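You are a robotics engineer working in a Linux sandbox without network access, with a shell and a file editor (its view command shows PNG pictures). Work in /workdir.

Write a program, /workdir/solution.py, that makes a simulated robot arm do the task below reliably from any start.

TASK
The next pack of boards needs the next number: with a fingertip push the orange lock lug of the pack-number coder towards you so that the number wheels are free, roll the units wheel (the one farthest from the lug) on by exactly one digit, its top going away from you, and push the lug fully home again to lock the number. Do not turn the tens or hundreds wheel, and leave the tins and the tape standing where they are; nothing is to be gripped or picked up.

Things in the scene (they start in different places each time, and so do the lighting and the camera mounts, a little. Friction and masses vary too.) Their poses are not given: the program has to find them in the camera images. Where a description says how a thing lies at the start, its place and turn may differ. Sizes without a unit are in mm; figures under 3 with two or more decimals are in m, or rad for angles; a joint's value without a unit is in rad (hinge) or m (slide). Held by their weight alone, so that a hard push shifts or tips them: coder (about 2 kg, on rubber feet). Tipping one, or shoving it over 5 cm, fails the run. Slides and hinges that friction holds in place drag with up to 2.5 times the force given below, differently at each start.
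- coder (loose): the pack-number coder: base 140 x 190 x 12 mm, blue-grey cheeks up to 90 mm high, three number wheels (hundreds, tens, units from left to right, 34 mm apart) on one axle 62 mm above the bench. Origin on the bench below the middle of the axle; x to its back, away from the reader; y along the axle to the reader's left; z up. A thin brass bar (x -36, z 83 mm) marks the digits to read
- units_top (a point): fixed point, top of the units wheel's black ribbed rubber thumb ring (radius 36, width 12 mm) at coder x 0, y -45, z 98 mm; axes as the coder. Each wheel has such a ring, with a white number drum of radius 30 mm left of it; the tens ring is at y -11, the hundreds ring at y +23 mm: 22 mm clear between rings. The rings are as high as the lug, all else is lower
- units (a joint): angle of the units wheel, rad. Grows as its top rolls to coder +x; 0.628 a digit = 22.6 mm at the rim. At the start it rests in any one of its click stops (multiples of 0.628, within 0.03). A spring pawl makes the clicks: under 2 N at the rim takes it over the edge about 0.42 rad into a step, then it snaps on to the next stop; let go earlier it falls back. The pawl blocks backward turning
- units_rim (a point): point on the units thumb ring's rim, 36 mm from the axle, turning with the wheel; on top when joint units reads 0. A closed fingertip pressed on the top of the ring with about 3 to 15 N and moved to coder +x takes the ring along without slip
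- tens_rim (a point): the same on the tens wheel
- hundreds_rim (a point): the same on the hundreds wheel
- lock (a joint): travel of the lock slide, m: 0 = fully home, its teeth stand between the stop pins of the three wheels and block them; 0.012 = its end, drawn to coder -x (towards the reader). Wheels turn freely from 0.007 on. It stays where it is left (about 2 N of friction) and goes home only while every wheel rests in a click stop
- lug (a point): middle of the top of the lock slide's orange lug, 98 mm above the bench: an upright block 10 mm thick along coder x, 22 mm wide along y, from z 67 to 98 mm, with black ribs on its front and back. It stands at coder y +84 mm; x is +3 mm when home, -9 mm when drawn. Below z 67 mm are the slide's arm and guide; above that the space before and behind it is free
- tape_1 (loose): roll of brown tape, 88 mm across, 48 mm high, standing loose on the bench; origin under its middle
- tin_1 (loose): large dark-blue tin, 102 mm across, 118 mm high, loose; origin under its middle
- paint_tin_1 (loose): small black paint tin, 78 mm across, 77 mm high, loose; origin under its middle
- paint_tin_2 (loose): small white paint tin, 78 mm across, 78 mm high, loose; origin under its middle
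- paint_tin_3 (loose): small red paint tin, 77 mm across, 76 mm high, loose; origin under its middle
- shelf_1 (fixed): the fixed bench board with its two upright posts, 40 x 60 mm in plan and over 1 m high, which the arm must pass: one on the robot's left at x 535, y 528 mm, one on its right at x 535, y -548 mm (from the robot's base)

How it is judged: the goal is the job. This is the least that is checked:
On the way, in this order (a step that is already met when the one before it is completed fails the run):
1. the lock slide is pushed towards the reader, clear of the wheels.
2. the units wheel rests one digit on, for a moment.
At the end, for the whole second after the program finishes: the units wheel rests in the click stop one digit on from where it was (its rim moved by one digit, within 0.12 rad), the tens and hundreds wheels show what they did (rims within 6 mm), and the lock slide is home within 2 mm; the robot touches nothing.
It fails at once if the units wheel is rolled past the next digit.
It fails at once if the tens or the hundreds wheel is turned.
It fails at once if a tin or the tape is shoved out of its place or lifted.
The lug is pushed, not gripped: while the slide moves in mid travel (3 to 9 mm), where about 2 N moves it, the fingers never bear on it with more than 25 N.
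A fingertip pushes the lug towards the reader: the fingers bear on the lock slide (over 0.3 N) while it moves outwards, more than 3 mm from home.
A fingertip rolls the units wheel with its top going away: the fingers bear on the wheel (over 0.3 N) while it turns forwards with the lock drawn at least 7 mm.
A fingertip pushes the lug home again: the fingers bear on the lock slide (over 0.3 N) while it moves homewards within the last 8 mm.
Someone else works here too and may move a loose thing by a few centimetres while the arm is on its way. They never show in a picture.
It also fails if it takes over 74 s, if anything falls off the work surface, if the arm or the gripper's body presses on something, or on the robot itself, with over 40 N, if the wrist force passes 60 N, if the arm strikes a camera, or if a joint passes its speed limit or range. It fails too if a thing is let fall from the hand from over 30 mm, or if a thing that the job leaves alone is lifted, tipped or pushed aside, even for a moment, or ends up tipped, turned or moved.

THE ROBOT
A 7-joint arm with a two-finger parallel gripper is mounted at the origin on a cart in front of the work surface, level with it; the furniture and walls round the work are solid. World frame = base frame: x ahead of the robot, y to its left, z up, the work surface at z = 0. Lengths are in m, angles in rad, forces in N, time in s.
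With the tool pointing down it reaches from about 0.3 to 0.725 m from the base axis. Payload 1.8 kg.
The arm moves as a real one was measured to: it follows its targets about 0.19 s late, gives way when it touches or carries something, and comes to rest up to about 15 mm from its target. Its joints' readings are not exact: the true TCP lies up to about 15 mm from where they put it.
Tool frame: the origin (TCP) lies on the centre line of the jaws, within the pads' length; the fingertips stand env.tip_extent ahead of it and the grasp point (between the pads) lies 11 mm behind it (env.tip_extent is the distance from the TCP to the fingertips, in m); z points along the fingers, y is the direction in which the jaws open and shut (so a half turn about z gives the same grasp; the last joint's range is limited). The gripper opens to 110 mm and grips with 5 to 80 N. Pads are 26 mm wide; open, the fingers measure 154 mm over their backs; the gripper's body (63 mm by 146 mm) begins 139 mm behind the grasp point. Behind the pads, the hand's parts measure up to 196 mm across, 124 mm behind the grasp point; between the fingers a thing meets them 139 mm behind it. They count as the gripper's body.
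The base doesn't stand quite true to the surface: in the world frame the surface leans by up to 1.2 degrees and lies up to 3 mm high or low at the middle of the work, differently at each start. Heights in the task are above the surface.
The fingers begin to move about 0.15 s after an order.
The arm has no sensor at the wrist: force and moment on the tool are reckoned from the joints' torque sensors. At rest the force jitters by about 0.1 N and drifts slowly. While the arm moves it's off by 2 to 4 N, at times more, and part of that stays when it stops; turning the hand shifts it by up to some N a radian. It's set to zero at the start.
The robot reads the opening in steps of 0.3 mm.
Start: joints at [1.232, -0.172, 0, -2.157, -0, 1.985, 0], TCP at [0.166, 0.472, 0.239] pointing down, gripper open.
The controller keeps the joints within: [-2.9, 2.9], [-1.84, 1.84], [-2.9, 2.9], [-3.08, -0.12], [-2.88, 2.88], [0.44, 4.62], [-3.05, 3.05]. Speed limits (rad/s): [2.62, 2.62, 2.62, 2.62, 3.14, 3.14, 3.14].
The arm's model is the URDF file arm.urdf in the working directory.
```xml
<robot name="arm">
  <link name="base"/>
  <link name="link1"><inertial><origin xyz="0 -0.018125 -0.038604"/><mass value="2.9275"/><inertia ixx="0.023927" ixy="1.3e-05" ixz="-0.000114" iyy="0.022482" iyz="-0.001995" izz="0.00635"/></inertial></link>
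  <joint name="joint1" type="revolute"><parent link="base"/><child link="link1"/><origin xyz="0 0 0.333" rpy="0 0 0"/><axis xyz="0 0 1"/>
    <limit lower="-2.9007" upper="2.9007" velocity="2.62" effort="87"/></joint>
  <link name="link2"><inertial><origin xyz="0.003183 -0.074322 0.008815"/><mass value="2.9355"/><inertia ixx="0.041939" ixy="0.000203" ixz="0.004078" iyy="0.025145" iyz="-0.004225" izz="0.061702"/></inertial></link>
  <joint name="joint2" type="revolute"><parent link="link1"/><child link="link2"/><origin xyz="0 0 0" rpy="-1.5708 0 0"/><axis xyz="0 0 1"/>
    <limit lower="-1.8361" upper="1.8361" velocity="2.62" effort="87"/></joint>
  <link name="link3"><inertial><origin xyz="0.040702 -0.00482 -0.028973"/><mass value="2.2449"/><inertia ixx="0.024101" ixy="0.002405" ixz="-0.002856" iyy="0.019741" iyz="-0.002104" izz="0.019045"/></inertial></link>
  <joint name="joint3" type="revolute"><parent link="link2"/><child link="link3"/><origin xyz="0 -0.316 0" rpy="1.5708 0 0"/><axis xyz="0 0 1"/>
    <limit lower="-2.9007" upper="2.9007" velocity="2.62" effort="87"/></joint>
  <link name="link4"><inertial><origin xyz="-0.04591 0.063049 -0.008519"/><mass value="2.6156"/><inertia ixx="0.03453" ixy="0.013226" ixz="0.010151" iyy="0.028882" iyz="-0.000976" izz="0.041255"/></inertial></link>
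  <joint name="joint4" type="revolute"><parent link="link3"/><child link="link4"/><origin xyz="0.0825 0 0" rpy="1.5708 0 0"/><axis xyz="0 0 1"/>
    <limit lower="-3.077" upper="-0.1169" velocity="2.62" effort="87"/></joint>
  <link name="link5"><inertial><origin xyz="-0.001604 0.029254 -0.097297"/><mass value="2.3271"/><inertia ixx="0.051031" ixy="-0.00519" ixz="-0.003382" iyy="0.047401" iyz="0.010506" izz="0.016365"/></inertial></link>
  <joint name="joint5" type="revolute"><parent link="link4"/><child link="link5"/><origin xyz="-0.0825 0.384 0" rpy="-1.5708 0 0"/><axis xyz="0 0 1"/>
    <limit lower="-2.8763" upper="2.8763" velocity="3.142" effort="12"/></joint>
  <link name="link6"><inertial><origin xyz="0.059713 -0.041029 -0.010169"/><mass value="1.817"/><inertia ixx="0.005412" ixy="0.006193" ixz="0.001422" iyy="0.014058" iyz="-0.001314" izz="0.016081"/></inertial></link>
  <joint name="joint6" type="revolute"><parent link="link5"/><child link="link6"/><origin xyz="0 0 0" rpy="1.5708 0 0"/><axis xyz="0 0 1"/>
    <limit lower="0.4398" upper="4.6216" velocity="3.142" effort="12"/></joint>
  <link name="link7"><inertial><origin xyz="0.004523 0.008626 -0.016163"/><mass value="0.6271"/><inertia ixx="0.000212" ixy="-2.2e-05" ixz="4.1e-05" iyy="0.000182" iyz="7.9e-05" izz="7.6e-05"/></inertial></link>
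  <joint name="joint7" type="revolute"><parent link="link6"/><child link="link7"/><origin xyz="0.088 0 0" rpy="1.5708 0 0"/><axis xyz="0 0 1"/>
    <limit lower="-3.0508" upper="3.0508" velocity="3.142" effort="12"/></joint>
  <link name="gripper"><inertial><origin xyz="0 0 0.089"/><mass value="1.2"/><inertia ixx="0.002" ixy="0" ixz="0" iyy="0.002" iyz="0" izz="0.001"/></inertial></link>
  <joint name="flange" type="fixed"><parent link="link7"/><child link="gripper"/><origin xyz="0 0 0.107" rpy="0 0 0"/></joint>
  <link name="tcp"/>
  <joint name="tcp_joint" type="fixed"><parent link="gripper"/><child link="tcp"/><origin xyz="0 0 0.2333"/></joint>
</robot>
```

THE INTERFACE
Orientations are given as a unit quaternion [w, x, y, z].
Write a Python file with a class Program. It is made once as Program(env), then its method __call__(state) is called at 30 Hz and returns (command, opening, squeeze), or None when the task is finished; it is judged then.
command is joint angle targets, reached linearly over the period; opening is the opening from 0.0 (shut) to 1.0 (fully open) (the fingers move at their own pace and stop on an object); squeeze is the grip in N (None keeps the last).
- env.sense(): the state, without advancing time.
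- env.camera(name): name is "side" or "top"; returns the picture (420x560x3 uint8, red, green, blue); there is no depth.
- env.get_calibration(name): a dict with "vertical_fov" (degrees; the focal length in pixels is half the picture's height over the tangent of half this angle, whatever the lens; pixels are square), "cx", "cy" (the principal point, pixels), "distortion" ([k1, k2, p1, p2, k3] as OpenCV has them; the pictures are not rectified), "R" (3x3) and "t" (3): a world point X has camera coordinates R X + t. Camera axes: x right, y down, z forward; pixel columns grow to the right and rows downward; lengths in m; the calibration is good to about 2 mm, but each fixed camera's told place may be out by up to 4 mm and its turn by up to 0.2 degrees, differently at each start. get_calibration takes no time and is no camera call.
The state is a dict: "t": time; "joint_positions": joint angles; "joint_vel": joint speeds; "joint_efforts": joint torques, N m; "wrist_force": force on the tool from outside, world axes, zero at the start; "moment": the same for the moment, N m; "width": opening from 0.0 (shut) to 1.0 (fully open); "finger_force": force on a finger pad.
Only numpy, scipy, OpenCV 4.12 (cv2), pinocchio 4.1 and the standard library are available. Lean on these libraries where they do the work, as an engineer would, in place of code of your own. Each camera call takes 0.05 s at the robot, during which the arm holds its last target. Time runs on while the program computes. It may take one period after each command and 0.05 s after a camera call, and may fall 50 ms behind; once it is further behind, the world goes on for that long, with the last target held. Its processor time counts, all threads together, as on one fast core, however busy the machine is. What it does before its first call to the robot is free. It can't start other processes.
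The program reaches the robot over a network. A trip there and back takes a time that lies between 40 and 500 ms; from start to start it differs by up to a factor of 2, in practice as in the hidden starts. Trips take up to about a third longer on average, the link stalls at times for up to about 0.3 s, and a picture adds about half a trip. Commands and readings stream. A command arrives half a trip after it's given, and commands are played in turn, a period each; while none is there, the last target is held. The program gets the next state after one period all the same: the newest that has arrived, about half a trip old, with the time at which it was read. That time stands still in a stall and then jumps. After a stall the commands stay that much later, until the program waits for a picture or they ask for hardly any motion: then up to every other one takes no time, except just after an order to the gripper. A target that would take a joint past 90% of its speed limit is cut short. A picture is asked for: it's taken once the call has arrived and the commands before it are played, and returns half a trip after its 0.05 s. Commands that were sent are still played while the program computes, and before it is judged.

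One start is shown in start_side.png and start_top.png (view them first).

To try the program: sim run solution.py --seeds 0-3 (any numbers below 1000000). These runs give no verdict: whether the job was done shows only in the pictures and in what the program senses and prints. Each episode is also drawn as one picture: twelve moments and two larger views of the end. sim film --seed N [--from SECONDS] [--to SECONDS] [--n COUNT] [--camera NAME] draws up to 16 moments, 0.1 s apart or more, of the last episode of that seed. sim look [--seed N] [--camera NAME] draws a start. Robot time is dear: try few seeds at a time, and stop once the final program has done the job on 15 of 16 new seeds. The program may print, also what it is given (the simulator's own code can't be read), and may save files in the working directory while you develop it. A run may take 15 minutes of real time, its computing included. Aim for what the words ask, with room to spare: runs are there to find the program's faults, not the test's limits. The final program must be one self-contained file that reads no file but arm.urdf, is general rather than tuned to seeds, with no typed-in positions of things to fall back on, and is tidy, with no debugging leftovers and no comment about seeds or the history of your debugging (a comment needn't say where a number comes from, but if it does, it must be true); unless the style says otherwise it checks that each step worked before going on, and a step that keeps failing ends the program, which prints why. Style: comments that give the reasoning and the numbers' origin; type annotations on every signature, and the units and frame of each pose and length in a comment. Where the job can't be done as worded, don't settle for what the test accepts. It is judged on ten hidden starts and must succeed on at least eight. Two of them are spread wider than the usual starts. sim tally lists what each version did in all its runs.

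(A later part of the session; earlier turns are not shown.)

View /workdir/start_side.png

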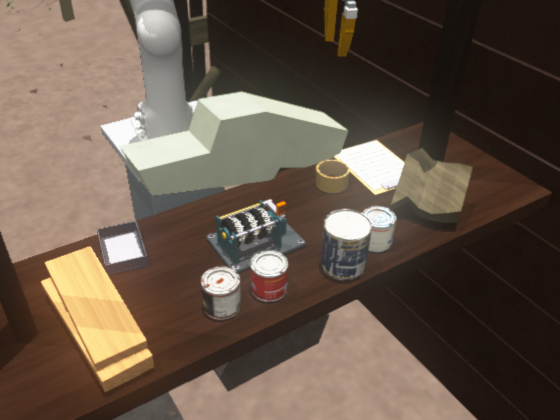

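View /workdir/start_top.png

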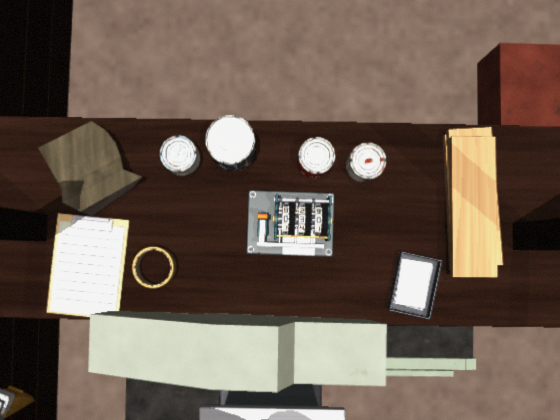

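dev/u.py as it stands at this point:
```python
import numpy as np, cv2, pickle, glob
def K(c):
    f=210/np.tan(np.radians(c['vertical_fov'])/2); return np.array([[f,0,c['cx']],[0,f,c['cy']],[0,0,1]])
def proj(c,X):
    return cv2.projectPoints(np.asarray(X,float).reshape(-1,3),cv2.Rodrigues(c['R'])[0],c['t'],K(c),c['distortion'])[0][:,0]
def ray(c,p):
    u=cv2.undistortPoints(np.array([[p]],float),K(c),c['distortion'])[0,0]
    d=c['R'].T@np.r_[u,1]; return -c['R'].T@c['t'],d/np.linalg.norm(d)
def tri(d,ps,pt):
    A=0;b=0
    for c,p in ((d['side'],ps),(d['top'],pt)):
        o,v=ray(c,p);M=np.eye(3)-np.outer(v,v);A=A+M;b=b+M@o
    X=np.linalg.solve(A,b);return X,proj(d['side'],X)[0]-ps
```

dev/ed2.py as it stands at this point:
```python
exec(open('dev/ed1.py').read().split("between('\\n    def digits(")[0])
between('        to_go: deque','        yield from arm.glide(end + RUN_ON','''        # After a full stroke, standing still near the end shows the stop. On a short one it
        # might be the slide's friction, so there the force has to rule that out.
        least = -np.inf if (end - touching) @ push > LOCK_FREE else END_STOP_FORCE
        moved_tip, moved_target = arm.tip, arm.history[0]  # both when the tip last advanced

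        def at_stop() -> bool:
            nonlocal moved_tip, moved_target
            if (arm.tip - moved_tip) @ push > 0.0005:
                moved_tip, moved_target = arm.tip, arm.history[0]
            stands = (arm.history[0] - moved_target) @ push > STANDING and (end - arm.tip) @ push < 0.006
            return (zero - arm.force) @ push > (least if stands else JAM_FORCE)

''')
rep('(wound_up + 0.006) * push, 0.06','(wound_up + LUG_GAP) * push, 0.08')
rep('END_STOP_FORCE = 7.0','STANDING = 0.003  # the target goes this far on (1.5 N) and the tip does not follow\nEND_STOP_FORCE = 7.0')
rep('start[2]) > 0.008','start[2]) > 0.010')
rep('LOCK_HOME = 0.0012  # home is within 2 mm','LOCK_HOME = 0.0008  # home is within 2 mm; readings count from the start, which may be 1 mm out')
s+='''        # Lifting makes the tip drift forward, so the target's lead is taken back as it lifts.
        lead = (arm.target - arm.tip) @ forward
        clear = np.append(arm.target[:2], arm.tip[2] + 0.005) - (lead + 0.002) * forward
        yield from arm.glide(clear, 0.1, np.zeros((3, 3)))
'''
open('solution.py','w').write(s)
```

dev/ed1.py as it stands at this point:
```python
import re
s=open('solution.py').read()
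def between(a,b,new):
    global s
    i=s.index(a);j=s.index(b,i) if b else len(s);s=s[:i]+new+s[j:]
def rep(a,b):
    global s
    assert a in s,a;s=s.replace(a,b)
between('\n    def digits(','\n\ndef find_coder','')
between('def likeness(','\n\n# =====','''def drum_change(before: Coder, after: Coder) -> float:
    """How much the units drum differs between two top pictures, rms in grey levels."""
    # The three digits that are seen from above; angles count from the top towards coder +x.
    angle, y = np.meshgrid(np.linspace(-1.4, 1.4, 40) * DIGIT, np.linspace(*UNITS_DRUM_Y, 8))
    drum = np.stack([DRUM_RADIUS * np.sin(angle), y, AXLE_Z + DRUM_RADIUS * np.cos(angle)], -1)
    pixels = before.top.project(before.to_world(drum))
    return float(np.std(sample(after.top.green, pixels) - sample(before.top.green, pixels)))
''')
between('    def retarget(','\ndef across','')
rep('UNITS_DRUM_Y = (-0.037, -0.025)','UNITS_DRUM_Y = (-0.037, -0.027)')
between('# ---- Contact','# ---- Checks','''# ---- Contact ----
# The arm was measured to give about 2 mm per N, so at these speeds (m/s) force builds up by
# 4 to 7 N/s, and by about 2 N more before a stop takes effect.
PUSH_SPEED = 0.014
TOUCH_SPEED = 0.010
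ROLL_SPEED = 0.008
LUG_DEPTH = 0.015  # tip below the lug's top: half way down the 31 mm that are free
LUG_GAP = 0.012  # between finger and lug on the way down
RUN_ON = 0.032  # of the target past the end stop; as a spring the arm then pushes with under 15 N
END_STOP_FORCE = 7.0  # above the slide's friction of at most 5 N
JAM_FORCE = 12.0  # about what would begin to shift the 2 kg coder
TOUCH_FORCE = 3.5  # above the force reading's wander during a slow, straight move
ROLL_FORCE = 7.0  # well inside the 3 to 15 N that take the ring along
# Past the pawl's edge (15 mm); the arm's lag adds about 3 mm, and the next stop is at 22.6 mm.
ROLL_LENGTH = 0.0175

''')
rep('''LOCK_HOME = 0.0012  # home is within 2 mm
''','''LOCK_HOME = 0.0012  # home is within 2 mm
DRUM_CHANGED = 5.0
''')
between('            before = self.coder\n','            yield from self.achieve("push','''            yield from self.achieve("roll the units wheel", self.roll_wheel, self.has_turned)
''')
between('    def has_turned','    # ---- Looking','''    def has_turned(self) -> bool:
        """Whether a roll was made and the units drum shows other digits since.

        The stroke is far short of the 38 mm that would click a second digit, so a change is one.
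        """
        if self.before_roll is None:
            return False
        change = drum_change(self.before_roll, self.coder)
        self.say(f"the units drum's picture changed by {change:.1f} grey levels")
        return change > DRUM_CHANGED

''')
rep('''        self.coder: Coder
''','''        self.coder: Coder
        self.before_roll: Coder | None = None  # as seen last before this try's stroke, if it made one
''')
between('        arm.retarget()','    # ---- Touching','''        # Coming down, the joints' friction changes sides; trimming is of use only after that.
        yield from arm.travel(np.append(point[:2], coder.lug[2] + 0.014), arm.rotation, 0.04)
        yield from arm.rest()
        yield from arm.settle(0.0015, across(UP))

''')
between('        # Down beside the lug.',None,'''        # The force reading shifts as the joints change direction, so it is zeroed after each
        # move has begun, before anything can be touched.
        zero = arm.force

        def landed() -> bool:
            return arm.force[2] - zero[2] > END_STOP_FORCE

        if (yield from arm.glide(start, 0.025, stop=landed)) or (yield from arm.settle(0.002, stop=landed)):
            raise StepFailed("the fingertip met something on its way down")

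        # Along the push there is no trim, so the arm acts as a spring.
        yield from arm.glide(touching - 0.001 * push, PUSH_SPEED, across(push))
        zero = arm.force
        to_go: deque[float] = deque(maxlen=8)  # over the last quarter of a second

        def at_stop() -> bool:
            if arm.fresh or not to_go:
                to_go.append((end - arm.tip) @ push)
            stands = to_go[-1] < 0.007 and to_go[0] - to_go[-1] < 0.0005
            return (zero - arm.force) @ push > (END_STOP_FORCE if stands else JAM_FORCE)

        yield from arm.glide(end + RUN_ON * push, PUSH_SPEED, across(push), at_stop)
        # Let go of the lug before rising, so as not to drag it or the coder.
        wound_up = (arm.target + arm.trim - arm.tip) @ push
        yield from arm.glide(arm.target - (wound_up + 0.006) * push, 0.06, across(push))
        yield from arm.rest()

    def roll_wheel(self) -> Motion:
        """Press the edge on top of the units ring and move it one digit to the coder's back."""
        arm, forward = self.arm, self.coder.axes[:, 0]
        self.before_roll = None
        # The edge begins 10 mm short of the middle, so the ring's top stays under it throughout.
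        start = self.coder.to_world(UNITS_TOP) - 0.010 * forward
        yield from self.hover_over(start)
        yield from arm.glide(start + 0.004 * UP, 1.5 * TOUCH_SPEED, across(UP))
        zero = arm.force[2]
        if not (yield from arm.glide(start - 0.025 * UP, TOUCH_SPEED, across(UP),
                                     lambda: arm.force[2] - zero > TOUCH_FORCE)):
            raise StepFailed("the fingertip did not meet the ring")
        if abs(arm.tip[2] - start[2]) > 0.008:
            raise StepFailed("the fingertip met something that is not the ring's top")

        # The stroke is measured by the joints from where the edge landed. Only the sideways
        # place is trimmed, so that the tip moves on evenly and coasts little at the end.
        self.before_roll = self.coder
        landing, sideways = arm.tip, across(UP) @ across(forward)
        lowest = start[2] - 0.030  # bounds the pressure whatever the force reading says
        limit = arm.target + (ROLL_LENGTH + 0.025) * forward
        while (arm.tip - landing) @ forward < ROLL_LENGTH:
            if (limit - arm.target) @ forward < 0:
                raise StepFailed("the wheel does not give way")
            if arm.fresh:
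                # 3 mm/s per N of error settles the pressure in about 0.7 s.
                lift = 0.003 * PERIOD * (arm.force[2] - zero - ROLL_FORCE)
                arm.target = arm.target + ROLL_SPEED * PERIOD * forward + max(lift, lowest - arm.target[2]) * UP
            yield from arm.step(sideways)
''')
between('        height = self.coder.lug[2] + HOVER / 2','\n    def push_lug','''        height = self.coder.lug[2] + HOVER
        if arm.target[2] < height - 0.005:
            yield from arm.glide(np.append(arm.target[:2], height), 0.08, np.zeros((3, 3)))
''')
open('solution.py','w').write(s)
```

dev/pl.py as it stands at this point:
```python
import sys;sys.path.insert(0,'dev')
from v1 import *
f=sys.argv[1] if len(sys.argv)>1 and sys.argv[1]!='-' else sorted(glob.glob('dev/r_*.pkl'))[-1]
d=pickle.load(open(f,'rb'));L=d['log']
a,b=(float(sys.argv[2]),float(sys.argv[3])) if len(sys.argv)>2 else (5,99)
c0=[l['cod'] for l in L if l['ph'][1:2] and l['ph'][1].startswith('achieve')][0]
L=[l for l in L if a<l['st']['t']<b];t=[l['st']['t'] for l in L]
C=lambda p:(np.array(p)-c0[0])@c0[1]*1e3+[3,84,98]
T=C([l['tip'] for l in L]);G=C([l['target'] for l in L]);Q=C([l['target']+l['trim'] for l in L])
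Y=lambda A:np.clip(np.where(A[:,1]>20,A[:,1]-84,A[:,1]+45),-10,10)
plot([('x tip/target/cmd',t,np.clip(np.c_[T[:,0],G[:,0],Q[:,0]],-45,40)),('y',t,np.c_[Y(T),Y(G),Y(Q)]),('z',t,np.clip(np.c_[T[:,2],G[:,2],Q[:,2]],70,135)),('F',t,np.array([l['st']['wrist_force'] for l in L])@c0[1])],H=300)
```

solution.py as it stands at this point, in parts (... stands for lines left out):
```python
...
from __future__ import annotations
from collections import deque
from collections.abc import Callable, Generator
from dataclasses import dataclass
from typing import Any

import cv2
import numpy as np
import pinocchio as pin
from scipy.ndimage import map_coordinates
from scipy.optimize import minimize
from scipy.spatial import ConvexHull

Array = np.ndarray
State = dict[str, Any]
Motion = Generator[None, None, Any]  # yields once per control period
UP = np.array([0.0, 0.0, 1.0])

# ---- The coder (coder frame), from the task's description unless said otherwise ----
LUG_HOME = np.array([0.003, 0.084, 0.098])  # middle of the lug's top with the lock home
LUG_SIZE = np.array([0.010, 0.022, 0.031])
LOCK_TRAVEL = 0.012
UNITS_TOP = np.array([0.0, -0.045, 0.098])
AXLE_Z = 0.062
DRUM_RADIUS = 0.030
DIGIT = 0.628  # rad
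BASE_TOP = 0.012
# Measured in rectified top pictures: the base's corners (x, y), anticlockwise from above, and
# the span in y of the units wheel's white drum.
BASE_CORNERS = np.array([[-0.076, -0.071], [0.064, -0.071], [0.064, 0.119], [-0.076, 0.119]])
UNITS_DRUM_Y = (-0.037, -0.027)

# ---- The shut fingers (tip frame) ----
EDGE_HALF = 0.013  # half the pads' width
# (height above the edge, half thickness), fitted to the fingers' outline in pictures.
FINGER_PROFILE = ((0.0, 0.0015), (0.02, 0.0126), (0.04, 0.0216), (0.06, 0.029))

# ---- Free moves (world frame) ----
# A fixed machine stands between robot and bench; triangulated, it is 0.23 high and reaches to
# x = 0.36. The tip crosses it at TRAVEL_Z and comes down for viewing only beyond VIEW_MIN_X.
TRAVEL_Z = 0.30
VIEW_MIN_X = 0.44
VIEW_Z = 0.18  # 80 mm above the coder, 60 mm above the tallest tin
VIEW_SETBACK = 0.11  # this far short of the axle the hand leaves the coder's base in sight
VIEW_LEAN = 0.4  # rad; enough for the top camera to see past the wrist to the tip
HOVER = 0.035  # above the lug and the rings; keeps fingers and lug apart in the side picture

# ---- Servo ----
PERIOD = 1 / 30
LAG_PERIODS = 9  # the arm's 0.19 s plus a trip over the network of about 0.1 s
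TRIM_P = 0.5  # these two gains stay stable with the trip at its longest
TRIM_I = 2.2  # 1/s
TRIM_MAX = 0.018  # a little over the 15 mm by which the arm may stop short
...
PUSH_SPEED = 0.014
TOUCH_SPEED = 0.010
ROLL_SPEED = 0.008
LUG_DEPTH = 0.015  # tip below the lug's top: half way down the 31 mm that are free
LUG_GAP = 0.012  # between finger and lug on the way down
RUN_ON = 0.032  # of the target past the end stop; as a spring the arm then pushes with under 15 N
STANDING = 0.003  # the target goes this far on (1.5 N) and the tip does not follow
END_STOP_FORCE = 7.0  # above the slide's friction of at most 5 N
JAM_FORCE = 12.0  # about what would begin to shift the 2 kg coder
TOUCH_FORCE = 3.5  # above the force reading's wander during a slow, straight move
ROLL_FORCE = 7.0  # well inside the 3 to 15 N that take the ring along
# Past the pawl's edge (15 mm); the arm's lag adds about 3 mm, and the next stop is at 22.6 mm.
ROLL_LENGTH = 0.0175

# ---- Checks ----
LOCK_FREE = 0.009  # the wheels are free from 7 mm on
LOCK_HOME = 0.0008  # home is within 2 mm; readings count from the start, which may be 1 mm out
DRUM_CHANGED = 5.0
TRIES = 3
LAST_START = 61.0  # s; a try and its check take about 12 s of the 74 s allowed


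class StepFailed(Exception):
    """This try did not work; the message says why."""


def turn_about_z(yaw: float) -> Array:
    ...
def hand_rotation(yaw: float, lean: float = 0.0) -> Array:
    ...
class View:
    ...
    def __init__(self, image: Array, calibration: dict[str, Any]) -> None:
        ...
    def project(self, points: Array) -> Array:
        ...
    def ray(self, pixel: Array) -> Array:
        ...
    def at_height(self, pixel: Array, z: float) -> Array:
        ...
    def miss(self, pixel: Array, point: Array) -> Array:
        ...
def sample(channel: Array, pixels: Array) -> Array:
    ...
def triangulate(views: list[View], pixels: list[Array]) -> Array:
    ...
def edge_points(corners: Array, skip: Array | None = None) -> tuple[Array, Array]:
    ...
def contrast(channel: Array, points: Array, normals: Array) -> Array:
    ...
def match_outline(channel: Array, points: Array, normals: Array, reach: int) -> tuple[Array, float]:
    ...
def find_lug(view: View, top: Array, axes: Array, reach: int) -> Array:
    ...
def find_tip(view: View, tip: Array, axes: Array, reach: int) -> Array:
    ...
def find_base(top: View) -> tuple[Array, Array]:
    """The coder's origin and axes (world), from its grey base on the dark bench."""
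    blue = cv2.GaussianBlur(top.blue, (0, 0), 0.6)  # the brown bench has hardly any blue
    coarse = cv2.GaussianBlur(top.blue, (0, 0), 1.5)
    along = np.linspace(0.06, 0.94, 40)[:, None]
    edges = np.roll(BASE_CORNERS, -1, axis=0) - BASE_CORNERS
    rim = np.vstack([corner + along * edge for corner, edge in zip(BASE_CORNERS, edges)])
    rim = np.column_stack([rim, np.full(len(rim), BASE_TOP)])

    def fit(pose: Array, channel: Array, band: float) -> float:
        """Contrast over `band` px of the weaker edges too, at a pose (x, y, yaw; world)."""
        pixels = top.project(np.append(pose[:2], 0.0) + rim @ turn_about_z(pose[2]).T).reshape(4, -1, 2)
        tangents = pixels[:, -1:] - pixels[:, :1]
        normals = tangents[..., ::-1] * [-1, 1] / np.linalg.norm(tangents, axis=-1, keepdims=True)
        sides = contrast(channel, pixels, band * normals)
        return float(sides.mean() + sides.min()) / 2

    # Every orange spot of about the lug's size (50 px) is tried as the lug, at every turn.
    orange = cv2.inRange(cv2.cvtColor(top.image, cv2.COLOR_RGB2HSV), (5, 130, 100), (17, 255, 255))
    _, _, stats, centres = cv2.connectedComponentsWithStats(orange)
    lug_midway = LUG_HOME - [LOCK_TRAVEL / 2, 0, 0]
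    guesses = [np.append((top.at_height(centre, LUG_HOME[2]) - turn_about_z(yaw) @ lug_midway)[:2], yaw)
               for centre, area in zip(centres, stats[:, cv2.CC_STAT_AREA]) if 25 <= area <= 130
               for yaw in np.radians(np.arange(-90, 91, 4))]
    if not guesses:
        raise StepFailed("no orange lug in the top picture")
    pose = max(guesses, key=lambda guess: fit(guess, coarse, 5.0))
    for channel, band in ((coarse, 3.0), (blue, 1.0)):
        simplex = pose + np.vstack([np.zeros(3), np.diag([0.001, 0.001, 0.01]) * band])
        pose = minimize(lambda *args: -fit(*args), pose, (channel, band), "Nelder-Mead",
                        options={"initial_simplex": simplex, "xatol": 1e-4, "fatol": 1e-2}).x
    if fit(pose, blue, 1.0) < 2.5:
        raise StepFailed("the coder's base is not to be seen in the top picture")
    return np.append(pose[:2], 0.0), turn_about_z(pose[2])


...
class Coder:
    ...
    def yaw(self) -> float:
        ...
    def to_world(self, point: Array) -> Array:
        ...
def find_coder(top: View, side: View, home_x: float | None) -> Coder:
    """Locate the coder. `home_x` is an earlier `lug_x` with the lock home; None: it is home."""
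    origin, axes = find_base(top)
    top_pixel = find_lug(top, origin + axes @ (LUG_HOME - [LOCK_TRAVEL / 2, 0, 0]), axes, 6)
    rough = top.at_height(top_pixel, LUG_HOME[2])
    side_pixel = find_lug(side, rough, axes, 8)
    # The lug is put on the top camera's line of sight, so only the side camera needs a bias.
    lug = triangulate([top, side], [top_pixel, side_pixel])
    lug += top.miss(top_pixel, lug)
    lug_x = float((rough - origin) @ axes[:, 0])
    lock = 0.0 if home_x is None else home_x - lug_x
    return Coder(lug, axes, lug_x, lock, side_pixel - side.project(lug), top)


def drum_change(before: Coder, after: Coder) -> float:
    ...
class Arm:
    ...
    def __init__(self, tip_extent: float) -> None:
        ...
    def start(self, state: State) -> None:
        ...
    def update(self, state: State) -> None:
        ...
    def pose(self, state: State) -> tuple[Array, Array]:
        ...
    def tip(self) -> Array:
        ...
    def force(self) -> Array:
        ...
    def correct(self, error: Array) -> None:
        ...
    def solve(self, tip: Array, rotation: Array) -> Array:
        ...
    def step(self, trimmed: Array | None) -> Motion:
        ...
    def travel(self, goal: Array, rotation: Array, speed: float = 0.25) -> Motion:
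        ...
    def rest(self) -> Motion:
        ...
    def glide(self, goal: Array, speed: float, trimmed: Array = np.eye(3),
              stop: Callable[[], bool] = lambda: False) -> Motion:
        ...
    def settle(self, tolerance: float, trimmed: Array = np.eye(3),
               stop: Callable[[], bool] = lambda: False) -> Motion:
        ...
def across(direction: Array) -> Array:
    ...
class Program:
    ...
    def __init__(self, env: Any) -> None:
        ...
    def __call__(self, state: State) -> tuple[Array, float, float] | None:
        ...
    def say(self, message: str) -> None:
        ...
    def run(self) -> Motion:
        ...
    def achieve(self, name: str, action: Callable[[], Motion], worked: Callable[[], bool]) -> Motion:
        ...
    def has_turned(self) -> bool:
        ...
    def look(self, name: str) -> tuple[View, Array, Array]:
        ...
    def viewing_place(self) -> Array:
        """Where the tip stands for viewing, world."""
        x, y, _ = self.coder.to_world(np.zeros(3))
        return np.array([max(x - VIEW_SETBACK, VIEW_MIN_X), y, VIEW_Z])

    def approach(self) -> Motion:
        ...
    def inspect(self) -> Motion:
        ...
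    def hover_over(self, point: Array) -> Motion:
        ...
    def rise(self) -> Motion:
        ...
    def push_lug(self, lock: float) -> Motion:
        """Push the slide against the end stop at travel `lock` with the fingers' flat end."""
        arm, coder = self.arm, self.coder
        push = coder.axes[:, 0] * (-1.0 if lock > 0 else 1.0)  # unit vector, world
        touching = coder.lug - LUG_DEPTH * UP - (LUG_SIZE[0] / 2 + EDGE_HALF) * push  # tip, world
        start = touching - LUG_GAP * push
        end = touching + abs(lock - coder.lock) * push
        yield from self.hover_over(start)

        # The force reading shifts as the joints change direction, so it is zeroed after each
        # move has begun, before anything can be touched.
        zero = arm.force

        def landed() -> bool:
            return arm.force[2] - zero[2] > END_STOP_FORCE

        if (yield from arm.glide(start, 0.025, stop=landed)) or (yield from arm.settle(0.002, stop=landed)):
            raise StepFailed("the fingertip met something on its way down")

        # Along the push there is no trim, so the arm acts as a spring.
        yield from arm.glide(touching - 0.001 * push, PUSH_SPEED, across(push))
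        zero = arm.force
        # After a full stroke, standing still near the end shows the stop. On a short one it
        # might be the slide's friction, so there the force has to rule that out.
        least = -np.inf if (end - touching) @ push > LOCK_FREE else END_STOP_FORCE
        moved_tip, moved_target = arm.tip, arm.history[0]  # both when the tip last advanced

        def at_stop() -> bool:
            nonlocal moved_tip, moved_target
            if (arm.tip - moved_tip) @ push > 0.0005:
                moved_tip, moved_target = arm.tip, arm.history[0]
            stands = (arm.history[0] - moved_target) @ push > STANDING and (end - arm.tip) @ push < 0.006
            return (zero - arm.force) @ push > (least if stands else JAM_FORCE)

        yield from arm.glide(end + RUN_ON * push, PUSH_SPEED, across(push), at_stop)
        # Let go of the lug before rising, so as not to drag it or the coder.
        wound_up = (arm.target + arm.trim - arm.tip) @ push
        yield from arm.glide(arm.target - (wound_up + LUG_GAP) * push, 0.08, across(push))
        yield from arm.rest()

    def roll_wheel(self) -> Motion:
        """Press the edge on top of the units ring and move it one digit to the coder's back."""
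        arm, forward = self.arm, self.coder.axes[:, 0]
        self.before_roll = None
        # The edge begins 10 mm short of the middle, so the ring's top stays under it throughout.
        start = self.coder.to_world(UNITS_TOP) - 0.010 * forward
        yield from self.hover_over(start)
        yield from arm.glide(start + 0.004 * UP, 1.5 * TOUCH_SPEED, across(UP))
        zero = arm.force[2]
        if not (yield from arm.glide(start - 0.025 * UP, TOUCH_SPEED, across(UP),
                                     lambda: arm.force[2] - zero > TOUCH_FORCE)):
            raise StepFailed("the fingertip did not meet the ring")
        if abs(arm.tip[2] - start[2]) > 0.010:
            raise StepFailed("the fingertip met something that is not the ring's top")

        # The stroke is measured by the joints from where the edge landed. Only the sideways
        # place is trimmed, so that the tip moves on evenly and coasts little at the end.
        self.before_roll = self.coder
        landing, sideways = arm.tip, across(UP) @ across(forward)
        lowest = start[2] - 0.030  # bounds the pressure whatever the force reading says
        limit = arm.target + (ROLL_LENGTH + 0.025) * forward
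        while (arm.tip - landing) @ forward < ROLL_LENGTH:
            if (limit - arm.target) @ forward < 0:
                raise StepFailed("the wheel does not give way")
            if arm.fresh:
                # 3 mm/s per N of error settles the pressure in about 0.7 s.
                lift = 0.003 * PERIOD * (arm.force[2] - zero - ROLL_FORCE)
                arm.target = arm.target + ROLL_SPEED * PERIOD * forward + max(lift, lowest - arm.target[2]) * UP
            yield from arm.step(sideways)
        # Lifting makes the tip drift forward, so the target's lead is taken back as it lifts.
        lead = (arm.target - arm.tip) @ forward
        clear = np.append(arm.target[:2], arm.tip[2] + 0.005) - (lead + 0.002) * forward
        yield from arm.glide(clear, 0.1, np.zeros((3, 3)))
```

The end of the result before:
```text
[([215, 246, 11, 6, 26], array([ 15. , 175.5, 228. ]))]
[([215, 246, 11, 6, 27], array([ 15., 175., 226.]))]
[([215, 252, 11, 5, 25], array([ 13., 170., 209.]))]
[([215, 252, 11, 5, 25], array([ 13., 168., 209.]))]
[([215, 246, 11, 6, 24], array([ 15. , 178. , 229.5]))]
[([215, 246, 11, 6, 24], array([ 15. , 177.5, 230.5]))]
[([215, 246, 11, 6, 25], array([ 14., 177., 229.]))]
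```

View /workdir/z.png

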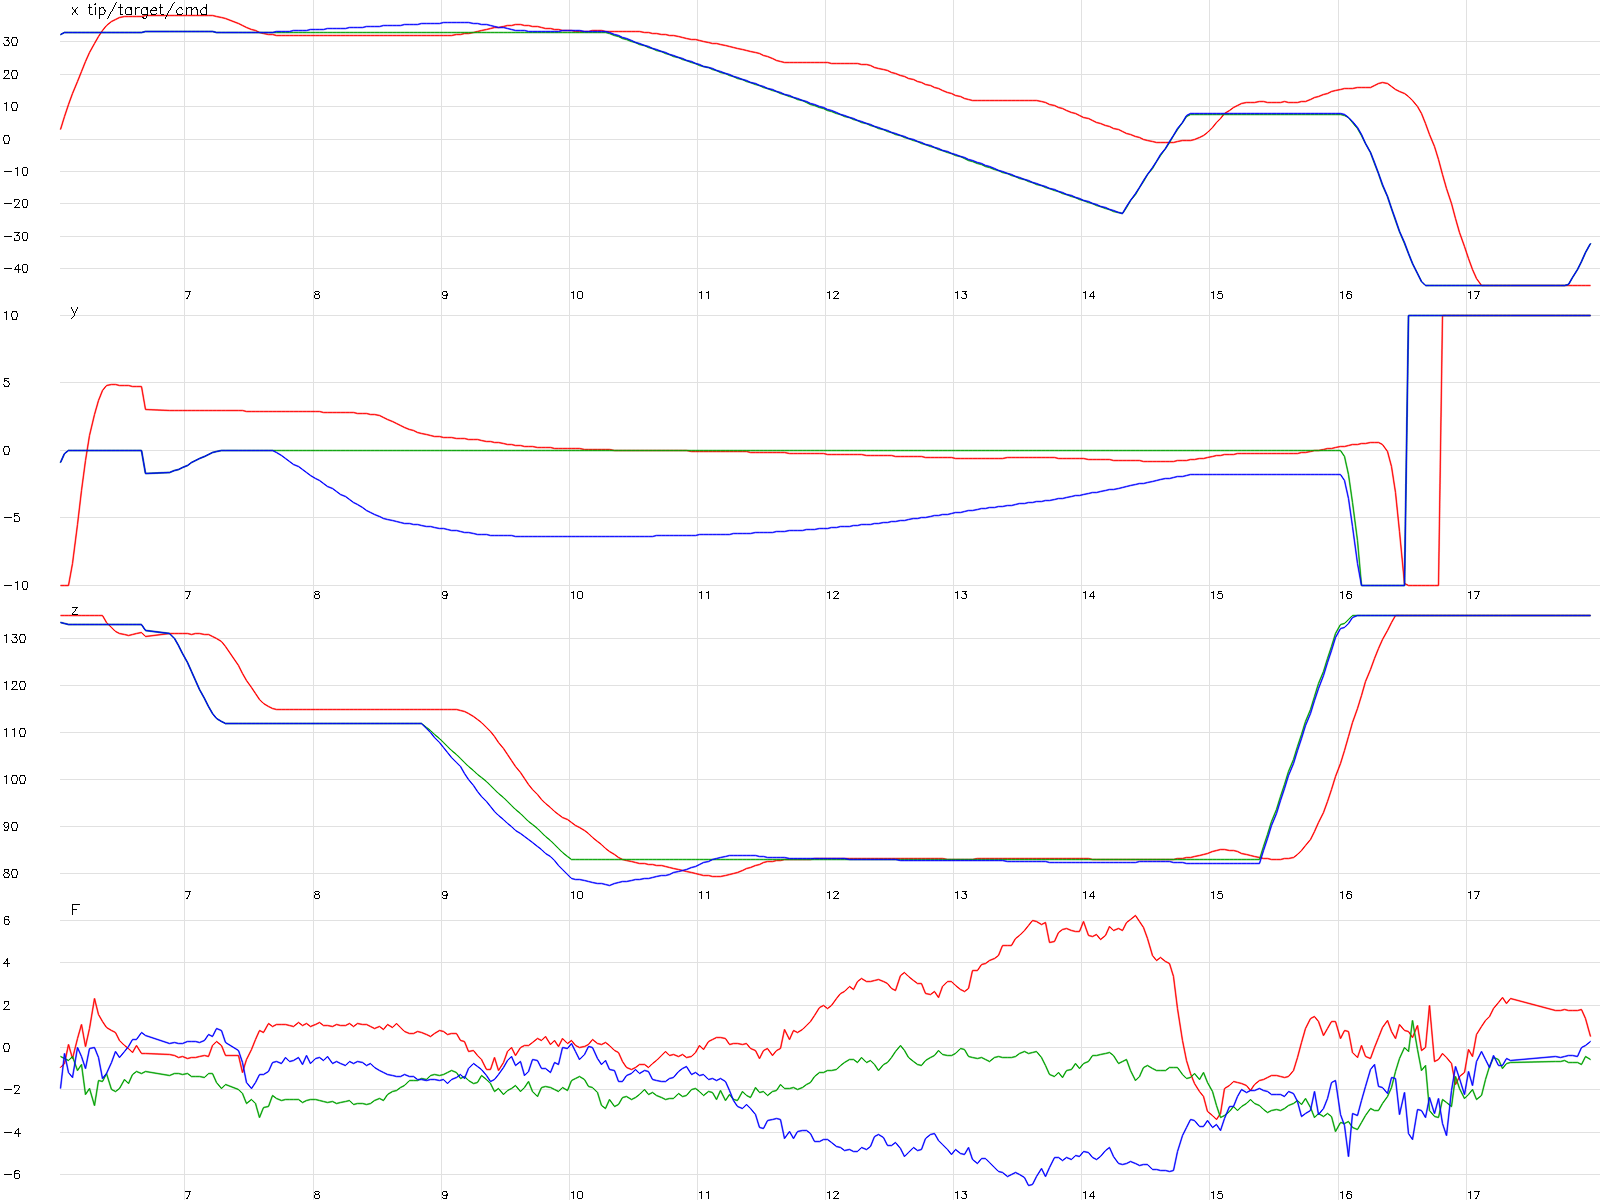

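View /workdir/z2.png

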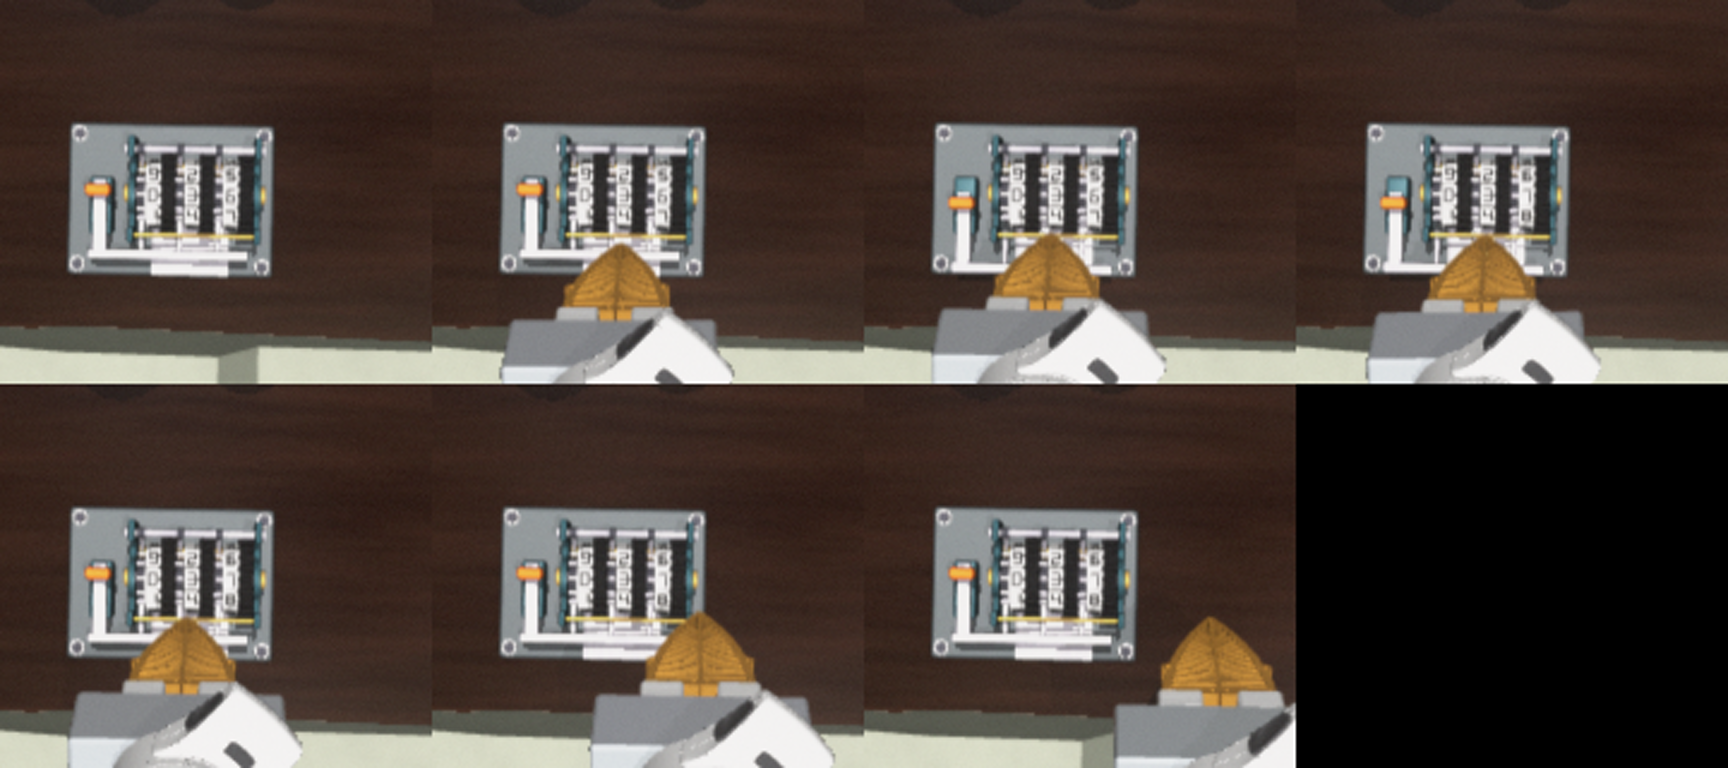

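```bash
cd /workdir; cat > dev/ed3.py <<'E'
exec(open('dev/ed1.py').read().split("between('\\n    def digits(")[0])
rep('import map_coordinates','import map_coordinates, maximum_filter')
between('    along = np.linspace(0.06','    for channel, band in','''    # The right, back and left edges only: the drawn slide or the fingers may hide the front one.
    rim = np.linspace(BASE_CORNERS[:-1], BASE_CORNERS[1:], 44, axis=1)[:, 2:-2]

    def fit(pose: Array, channel: Array, band: float) -> float:
        """Contrast over `band` px at a pose (x, y, yaw; world); the weakest edge counts most."""
        pixels = top.project(np.append(pose[:2], 0.0) + rim @ turn_about_z(pose[2]).T)
        tangents = pixels[:, -1:] - pixels[:, :1]
        normals = tangents[..., ::-1] * [-1, 1] / np.linalg.norm(tangents, axis=-1, keepdims=True)
        sides = contrast(channel, pixels, band * normals)
        return float(sides.mean() + sides.min()) / 2

    # The most orange spots of the lug's size (5 x 11 px) are tried as the lug, at every turn
    # at which the coder still faces the robot.
    orange = 2 * top.red - top.green - top.blue
    spots = cv2.GaussianBlur(orange, (0, 0), 2.0) - cv2.GaussianBlur(orange, (0, 0), 5.0)
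    peaks = np.argwhere(spots == maximum_filter(spots, 15))
    peaks = peaks[np.argsort(-spots[tuple(peaks.T)])[:10], ::-1].astype(float)
    guesses = [np.append((top.at_height(peak, LUG_HOME[2]) - turn_about_z(yaw) @ LUG_MIDWAY)[:2], yaw)
               for peak in peaks for yaw in np.radians(np.arange(-72, 73, 4))]
    pose = max(guesses, key=lambda guess: fit(guess, coarse, 5.0))
''')
rep('''LOCK_TRAVEL = 0.012
''','''LOCK_TRAVEL = 0.012
LUG_MIDWAY = LUG_HOME - [LOCK_TRAVEL / 2, 0.0, 0.0]
''')
rep('origin + axes @ (LUG_HOME - [LOCK_TRAVEL / 2, 0, 0])','origin + axes @ LUG_MIDWAY')
between('BASE_TOP = 0.012','\n# ---- The shut','''# Measured in rectified top pictures: the corners of the base's top, from front right to front
# left by the back, and the span in y of the digits on the units drum.
BASE_CORNERS = np.array([[-0.076, -0.071, 0.012], [0.064, -0.071, 0.012],
                         [0.064, 0.119, 0.012], [-0.076, 0.119, 0.012]])
UNITS_DRUM_Y = (-0.037, -0.027)
''')
rep('''        x, y, _ = self.coder.to_world(np.zeros(3))
''','''        x, y, _ = self.coder.to_world(BASE_CORNERS.mean(axis=0))  # between lug and units drum
''')
rep('VIEW_SETBACK = 0.11  # this far short of the axle the hand leaves the coder\'s base in sight','VIEW_SETBACK = 0.10  # this far short of the middle of the base, the hand leaves the coder in sight')
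between('            stands = (arm.history','\n        yield from arm.glide(end + RUN_ON','''            to_go = (end - arm.tip) @ push
            stands = (arm.history[0] - moved_target) @ push > STANDING and to_go < 0.006
            return to_go < -OVERRUN or (zero - arm.force) @ push > (least if stands else JAM_FORCE)
''')
between('RUN_ON =','TOUCH_FORCE','''# The coder was seen to slide at about 7 N on the lug, little above the slide's friction of up to
# 5 N. So the end stop is told by the tip standing still, and the force limits are the fallback.
STANDING = 0.003  # the target goes this far on (1.5 N) and the tip does not follow
OVERRUN = 0.003  # with the tip this far past the stop's place, the coder itself is sliding
RUN_ON = 0.032  # of the target past the stop, at most: about 15 N
END_STOP_FORCE = 6.0  # above the slide's friction
JAM_FORCE = 10.0  # twice the slide's friction
''')
rep('DRUM_CHANGED = 5.0','DRUM_CHANGED = 5.0  # grey levels; measured: under 2 with the scene still, over 15 for a new digit')
rep('LAST_START = 61.0  # s; a try and its check take about 12 s of the 74 s allowed','LAST_START = 59.0  # s; a try and its check take about 12 s, and 74 s are allowed')
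open('solution.py','w').write(s)
E
python3 dev/ed3.py
cat > dev/t1.py <<'E'
import sys,time;sys.path.insert(0,'dev');sys.path.insert(0,'.')
from u import *
import solution as S
np.set_printoptions(precision=1,suppress=True,linewidth=170)
sc=[];mo=S.match_outline
def m(*a):
    r=mo(*a);sc.append(r[1]);return r
S.match_outline=m
mi=S.minimize
def mm(*a,**k):
    r=mi(*a,**k);sc.append(-r.fun);return r
S.minimize=mm
for f in sorted(glob.glob('dev/r_*.pkl'))[-int(sys.argv[1]):]:
    d=pickle.load(open(f,'rb'));P=d['pics'];print(f)
    for i in range(len(P)-1):
        if P[i][0]!='top': continue
        o=[]
        for g in (1,.45,1.5):
            G=lambda a:np.clip(a*g,0,255).astype(np.uint8);sc.clear();t=time.process_time()
            try:
                c=S.find_coder(S.View(G(P[i][1].astype(float)),d['cal']['top']),S.View(G(P[i+1][1].astype(float)),d['cal']['side']),None)
                o.append(f'{c.lug*1e3} {np.degrees(c.yaw):.1f} lugx {c.lug_x*1e3:.1f} {np.array(sc[1:])}')
            except S.StepFailed as e: o.append(f'FAIL {e} {np.array(sc)}')
        print('  ',' | '.join(o),'%.2f'%(time.process_time()-t))
E
python3 dev/t1.py 7
```

```text
dev/r_1799214477_1337.pkl
   [539.1 107.1  94. ] -5.8 lugx 4.6 [ 7.6 11.2 10.1] | [539.1 106.9  94.2] -5.9 lugx 4.7 [5.1 7.5 6.7] | [538.9 106.9  94.5] -5.7 lugx 4.7 [ 9.3 11.1 11.3] 0.07
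   [539.1 106.9  94.2] -5.9 lugx 4.7 [ 7.6 11.2 10. ] | [539.2 107.1  94.3] -5.9 lugx 4.6 [5.1 7.5 6.7] | [538.9 106.9  94.5] -5.9 lugx 4.5 [ 9.3 11.1 11.3] 0.07
   [528.1 108.1  94.8] -5.9 lugx -6.4 [ 7.6 11.3 10.3] | [528.2 108.1  94.9] -5.9 lugx -6.2 [5.1 7.6 6.9] | [527.8 108.1  95.1] -5.9 lugx -6.6 [ 9.3 11.2 11.6] 0.07
   [528.2 108.1  94.9] -5.9 lugx -6.4 [ 7.6 11.3 10.3] | [528.  108.1  94.8] -5.9 lugx -6.6 [5.1 7.6 6.9] | [528.  108.1  95.1] -5.8 lugx -6.4 [ 9.3 11.2 11.6] 0.07
   [528.2 108.1  94.9] -5.9 lugx -6.4 [ 7.6 11.3 10.3] | [528.2 108.1  94.9] -5.9 lugx -6.4 [5.1 7.6 6.9] | [527.8 108.1  95.1] -5.8 lugx -6.8 [ 9.3 11.2 11.6] 0.07
   [528.2 108.1  94.9] -5.9 lugx -6.4 [ 7.6 11.3 10.3] | [528.2 108.1  94.9] -5.9 lugx -6.4 [5.1 7.6 6.9] | [527.8 108.1  95.1] -5.9 lugx -6.8 [ 9.3 11.2 11.6] 0.07
dev/r_1799214627_1454.pkl
   [504.6 -52.   93.9] -6.8 lugx 2.2 [ 8.4 11.2  9.3] | [504.4 -52.   93.7] -6.8 lugx 2.0 [5.7 7.5 6.2] | [504.6 -51.8  94.5] -6.8 lugx 2.2 [10.3 10.7 10.5] 0.07
   [504.4 -52.   93.7] -6.5 lugx 2.2 [ 7.5 11.1  9.3] | [504.4 -52.   93.7] -6.5 lugx 2.2 [5.  7.5 6.2] | [504.6 -52.   94.5] -6.5 lugx 2.4 [ 9.2 11.  10.5] 0.07
   [480.4 -49.8  93.6] -3.2 lugx -8.8 [ 7.3 11.1  9.2] | [480.3 -49.8  93.6] -3.2 lugx -8.8 [4.9 7.4 6.2] | [480.4 -49.4  93.9] -3.2 lugx -8.8 [ 8.9 11.2 10.5] 0.07
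   [480.4 -49.7  93.3] -3.0 lugx -8.8 [ 7.3 11.1  9.2] | [480.5 -49.6  93.6] -3.0 lugx -8.6 [4.9 7.4 6.2] | [480.6 -49.4  93.9] -3.0 lugx -8.6 [ 8.9 11.2 10.4] 0.07
   [491.7 -51.3  93.4] -3.0 lugx 2.6 [ 7.2 11.1  9.2] | [491.6 -51.4  93.4] -3.0 lugx 2.6 [4.8 7.5 6.1] | [491.9 -51.3  94. ] -3.0 lugx 2.8 [ 8.8 10.9 10.4] 0.07
dev/r_1799214628_1453.pkl
   [557.6  84.6  97.8] -7.6 lugx 3.5 [ 6.1 11.  10.2] | [557.6  84.6  97.8] -7.5 lugx 3.5 [4.1 7.4 6.8] | [557.6  84.3  98.3] -7.6 lugx 3.6 [ 7.5 11.  11.7] 0.07
   [557.6  84.6  97.8] -7.6 lugx 3.5 [ 6.1 11.  10.2] | [557.6  84.6  97.8] -7.6 lugx 3.5 [4.1 7.4 6.8] | [557.5  84.3  98.3] -7.6 lugx 3.3 [ 7.5 10.9 11.7] 0.07
   [544.4  86.   97.6] -6.4 lugx -6.9 [ 6.2 10.1  9.4] | [544.2  86.   97.2] -6.4 lugx -7.1 [4.1 6.8 6.3] | [544.2  86.   97.8] -6.4 lugx -7.1 [ 7.5 11.1 11.1] 0.07
   [544.2  86.   97.2] -6.5 lugx -7.1 [ 6.2 10.1  9.5] | [544.2  86.   97.5] -6.5 lugx -7.1 [4.1 6.8 6.3] | [544.2  86.   97.8] -6.5 lugx -7.1 [ 7.5 11.1 11.1] 0.07
   [556.   84.8  98.1] -6.5 lugx 4.6 [ 6.3 11.1 10.1] | [556.   84.8  98.1] -6.5 lugx 4.6 [4.2 7.5 6.8] | [555.9  84.6  98.6] -6.5 lugx 4.6 [ 7.6 11.1 11.7] 0.07
dev/r_1799214733_1518.pkl
   [517.1   2.7  99.8] -7.7 lugx 4.4 [ 8.5 11.1  8.5] | [517.2   2.7  99.8] -7.8 lugx 4.4 [5.7 7.5 5.7] | [517.1   2.7 100.3] -7.7 lugx 4.4 [10.3 11.1  9.7] 0.07
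   [517.2   2.7  99.8] -7.8 lugx 4.4 [ 8.4 11.1  8.5] | [517.2   2.7  99.8] -7.9 lugx 4.4 [5.6 7.4 5.7] | [517.    2.7 100.3] -7.7 lugx 4.2 [10.3 11.2  9.7] 0.07
   [506.    4.8  99.6] -7.7 lugx -6.9 [ 8.4 11.1  8.4] | [506.    4.9  99.6] -7.7 lugx -6.9 [5.6 7.4 5.6] | [505.8   4.8 100.1] -7.8 lugx -7.2 [10.3 11.2  9.6] 0.07
   [506.    4.8  99.6] -7.8 lugx -6.9 [ 8.4 11.1  8.4] | [506.    4.8  99.6] -7.8 lugx -6.9 [5.6 7.4 5.6] | [505.8   4.8 100.1] -7.7 lugx -7.2 [10.3 11.2  9.6] 0.07
   [517.8   2.5  99.8] -7.7 lugx 5.1 [ 8.4 11.   8.5] | [517.8   2.5  99.8] -7.7 lugx 5.1 [5.6 7.4 5.7] | [517.8   2.5 100.3] -7.7 lugx 5.1 [10.2 11.2  9.7] 0.07
dev/r_1799214734_1517.pkl
   [569.3 -33.   98.5] -13.2 lugx 4.5 [ 8.5 11.1  8.9] | [569.3 -33.   98.5] -13.2 lugx 4.5 [5.7 7.4 6. ] | [569.2 -32.8  98.5] -13.1 lugx 4.5 [10.3 11.2 10. ] 0.07
   [569.3 -33.1  98.5] -13.2 lugx 4.5 [ 8.3 11.   8.9] | [569.3 -33.1  98.5] -13.2 lugx 4.5 [5.6 7.4 6. ] | [569.1 -32.7  98.5] -13.2 lugx 4.3 [10.1 11.3 10. ] 0.07
   [558.6 -30.7  98.8] -13.2 lugx -6.5 [ 8.3 11.2  8.5] | [558.5 -30.7  98.8] -13.2 lugx -6.5 [5.6 7.5 5.7] | [558.3 -30.5  99.1] -13.2 lugx -6.7 [10.1 11.4  9.5] 0.07
   [558.6 -30.7  98.8] -13.2 lugx -6.5 [ 8.3 11.3  8.5] | [558.6 -30.7  98.8] -13.2 lugx -6.5 [5.6 7.6 5.7] | [558.3 -30.5  99.1] -13.2 lugx -6.7 [10.1 11.4  9.5] 0.07
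   [569.9 -33.4  98.2] -13.2 lugx 5.2 [ 8.3 11.   8.8] | [569.9 -33.4  98.2] -13.2 lugx 5.2 [5.5 7.4 5.9] | [569.9 -33.1  98.5] -13.2 lugx 5.1 [10.1 11.1  9.8] 0.07
dev/r_1799214736_1520.pkl
   [487.6  93.4 102.2] 9.5 lugx 2.8 [ 8.7 11.   8.1] | [487.6  93.4 102.2] 9.5 lugx 2.8 [5.9 7.4 5.4] | [487.8  93.1 102.7] 9.5 lugx 3.0 [10.6 11.   9.2] 0.07
   [487.6  93.4 102.2] 9.3 lugx 2.8 [ 8.6 11.   8.1] | [487.5  93.4 102.2] 9.3 lugx 2.8 [5.7 7.4 5.4] | [487.8  93.1 102.7] 9.4 lugx 3.0 [10.4 11.1  9.2] 0.07
   [475.5  91.2 102.2] 9.4 lugx -8.9 [ 8.5 11.   8.1] | [475.5  91.2 102.2] 9.4 lugx -8.9 [5.7 7.4 5.4] | [475.7  91.2 102.8] 9.4 lugx -8.7 [10.4 11.1  9.2] 0.07
   [475.5  91.2 102.2] 9.5 lugx -8.7 [ 8.6 11.   8.1] | [475.5  91.2 102.2] 9.5 lugx -8.7 [5.8 7.4 5.4] | [475.5  91.2 102.8] 9.4 lugx -8.9 [10.5 11.1  9.2] 0.07
   [487.2  93.3 102.1] 9.5 lugx 3.0 [ 8.6 11.   8.1] | [487.2  93.3 102.1] 9.4 lugx 3.0 [5.7 7.4 5.4] | [487.3  93.  102.7] 9.5 lugx 3.2 [10.5 11.1  9.2] 0.07
dev/r_1799214737_1519.pkl
   [484.8  99.8 101. ] 0.2 lugx 4.7 [ 8.8 10.5  9.6] | [484.8  99.8 101. ] 0.2 lugx 4.7 [5.9 7.1 6.4] | [484.7  99.7 101.6] 0.2 lugx 4.5 [10.7 10.8 10.9] 0.08
   [484.8  99.8 101. ] 0.3 lugx 4.7 [ 8.8 10.5  9.6] | [484.7  99.8 101. ] 0.3 lugx 4.7 [5.9 7.1 6.4] | [484.8  99.8 101.6] 0.3 lugx 4.7 [10.7 10.8 10.9] 0.07
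   [472.6  99.7 100.8] 0.2 lugx -7.4 [ 8.8 10.3  9.8] | [472.5  99.7 100.8] 0.2 lugx -7.6 [5.9 6.9 6.5] | [472.5  99.7 101.4] 0.3 lugx -7.6 [10.7 10.7 11.1] 0.07
   [472.7  99.7 100.8] 0.2 lugx -7.4 [ 8.8 10.3  9.8] | [472.7  99.7 100.8] 0.2 lugx -7.4 [5.9 6.9 6.5] | [472.6  99.7 101.4] 0.2 lugx -7.6 [10.7 10.7 11.1] 0.07
   [484.8  99.8 101. ] 0.2 lugx 4.7 [ 8.8 10.6  9.7] | [484.9  99.8 101. ] 0.3 lugx 4.9 [5.9 7.1 6.5] | [484.8  99.8 101.6] 0.3 lugx 4.7 [10.7 10.8 11. ] 0.07
   [484.8  99.9 101. ] 1.4 lugx 6.4 [ 7.1 10.5  9.7] | [484.8  99.8 101. ] 1.4 lugx 6.4 [4.8 7.1 6.5] | [484.7  99.8 101.3] 1.6 lugx 6.4 [ 8.6 10.8 11. ] 0.07
   [484.8  99.9 101. ] 0.3 lugx 4.9 [ 8.7 10.5  9.7] | [484.9  99.9 101. ] 0.3 lugx 4.9 [5.9 7.1 6.5] | [484.7  99.8 101.6] 0.2 lugx 4.7 [10.6 10.8 11. ] 0.07
```

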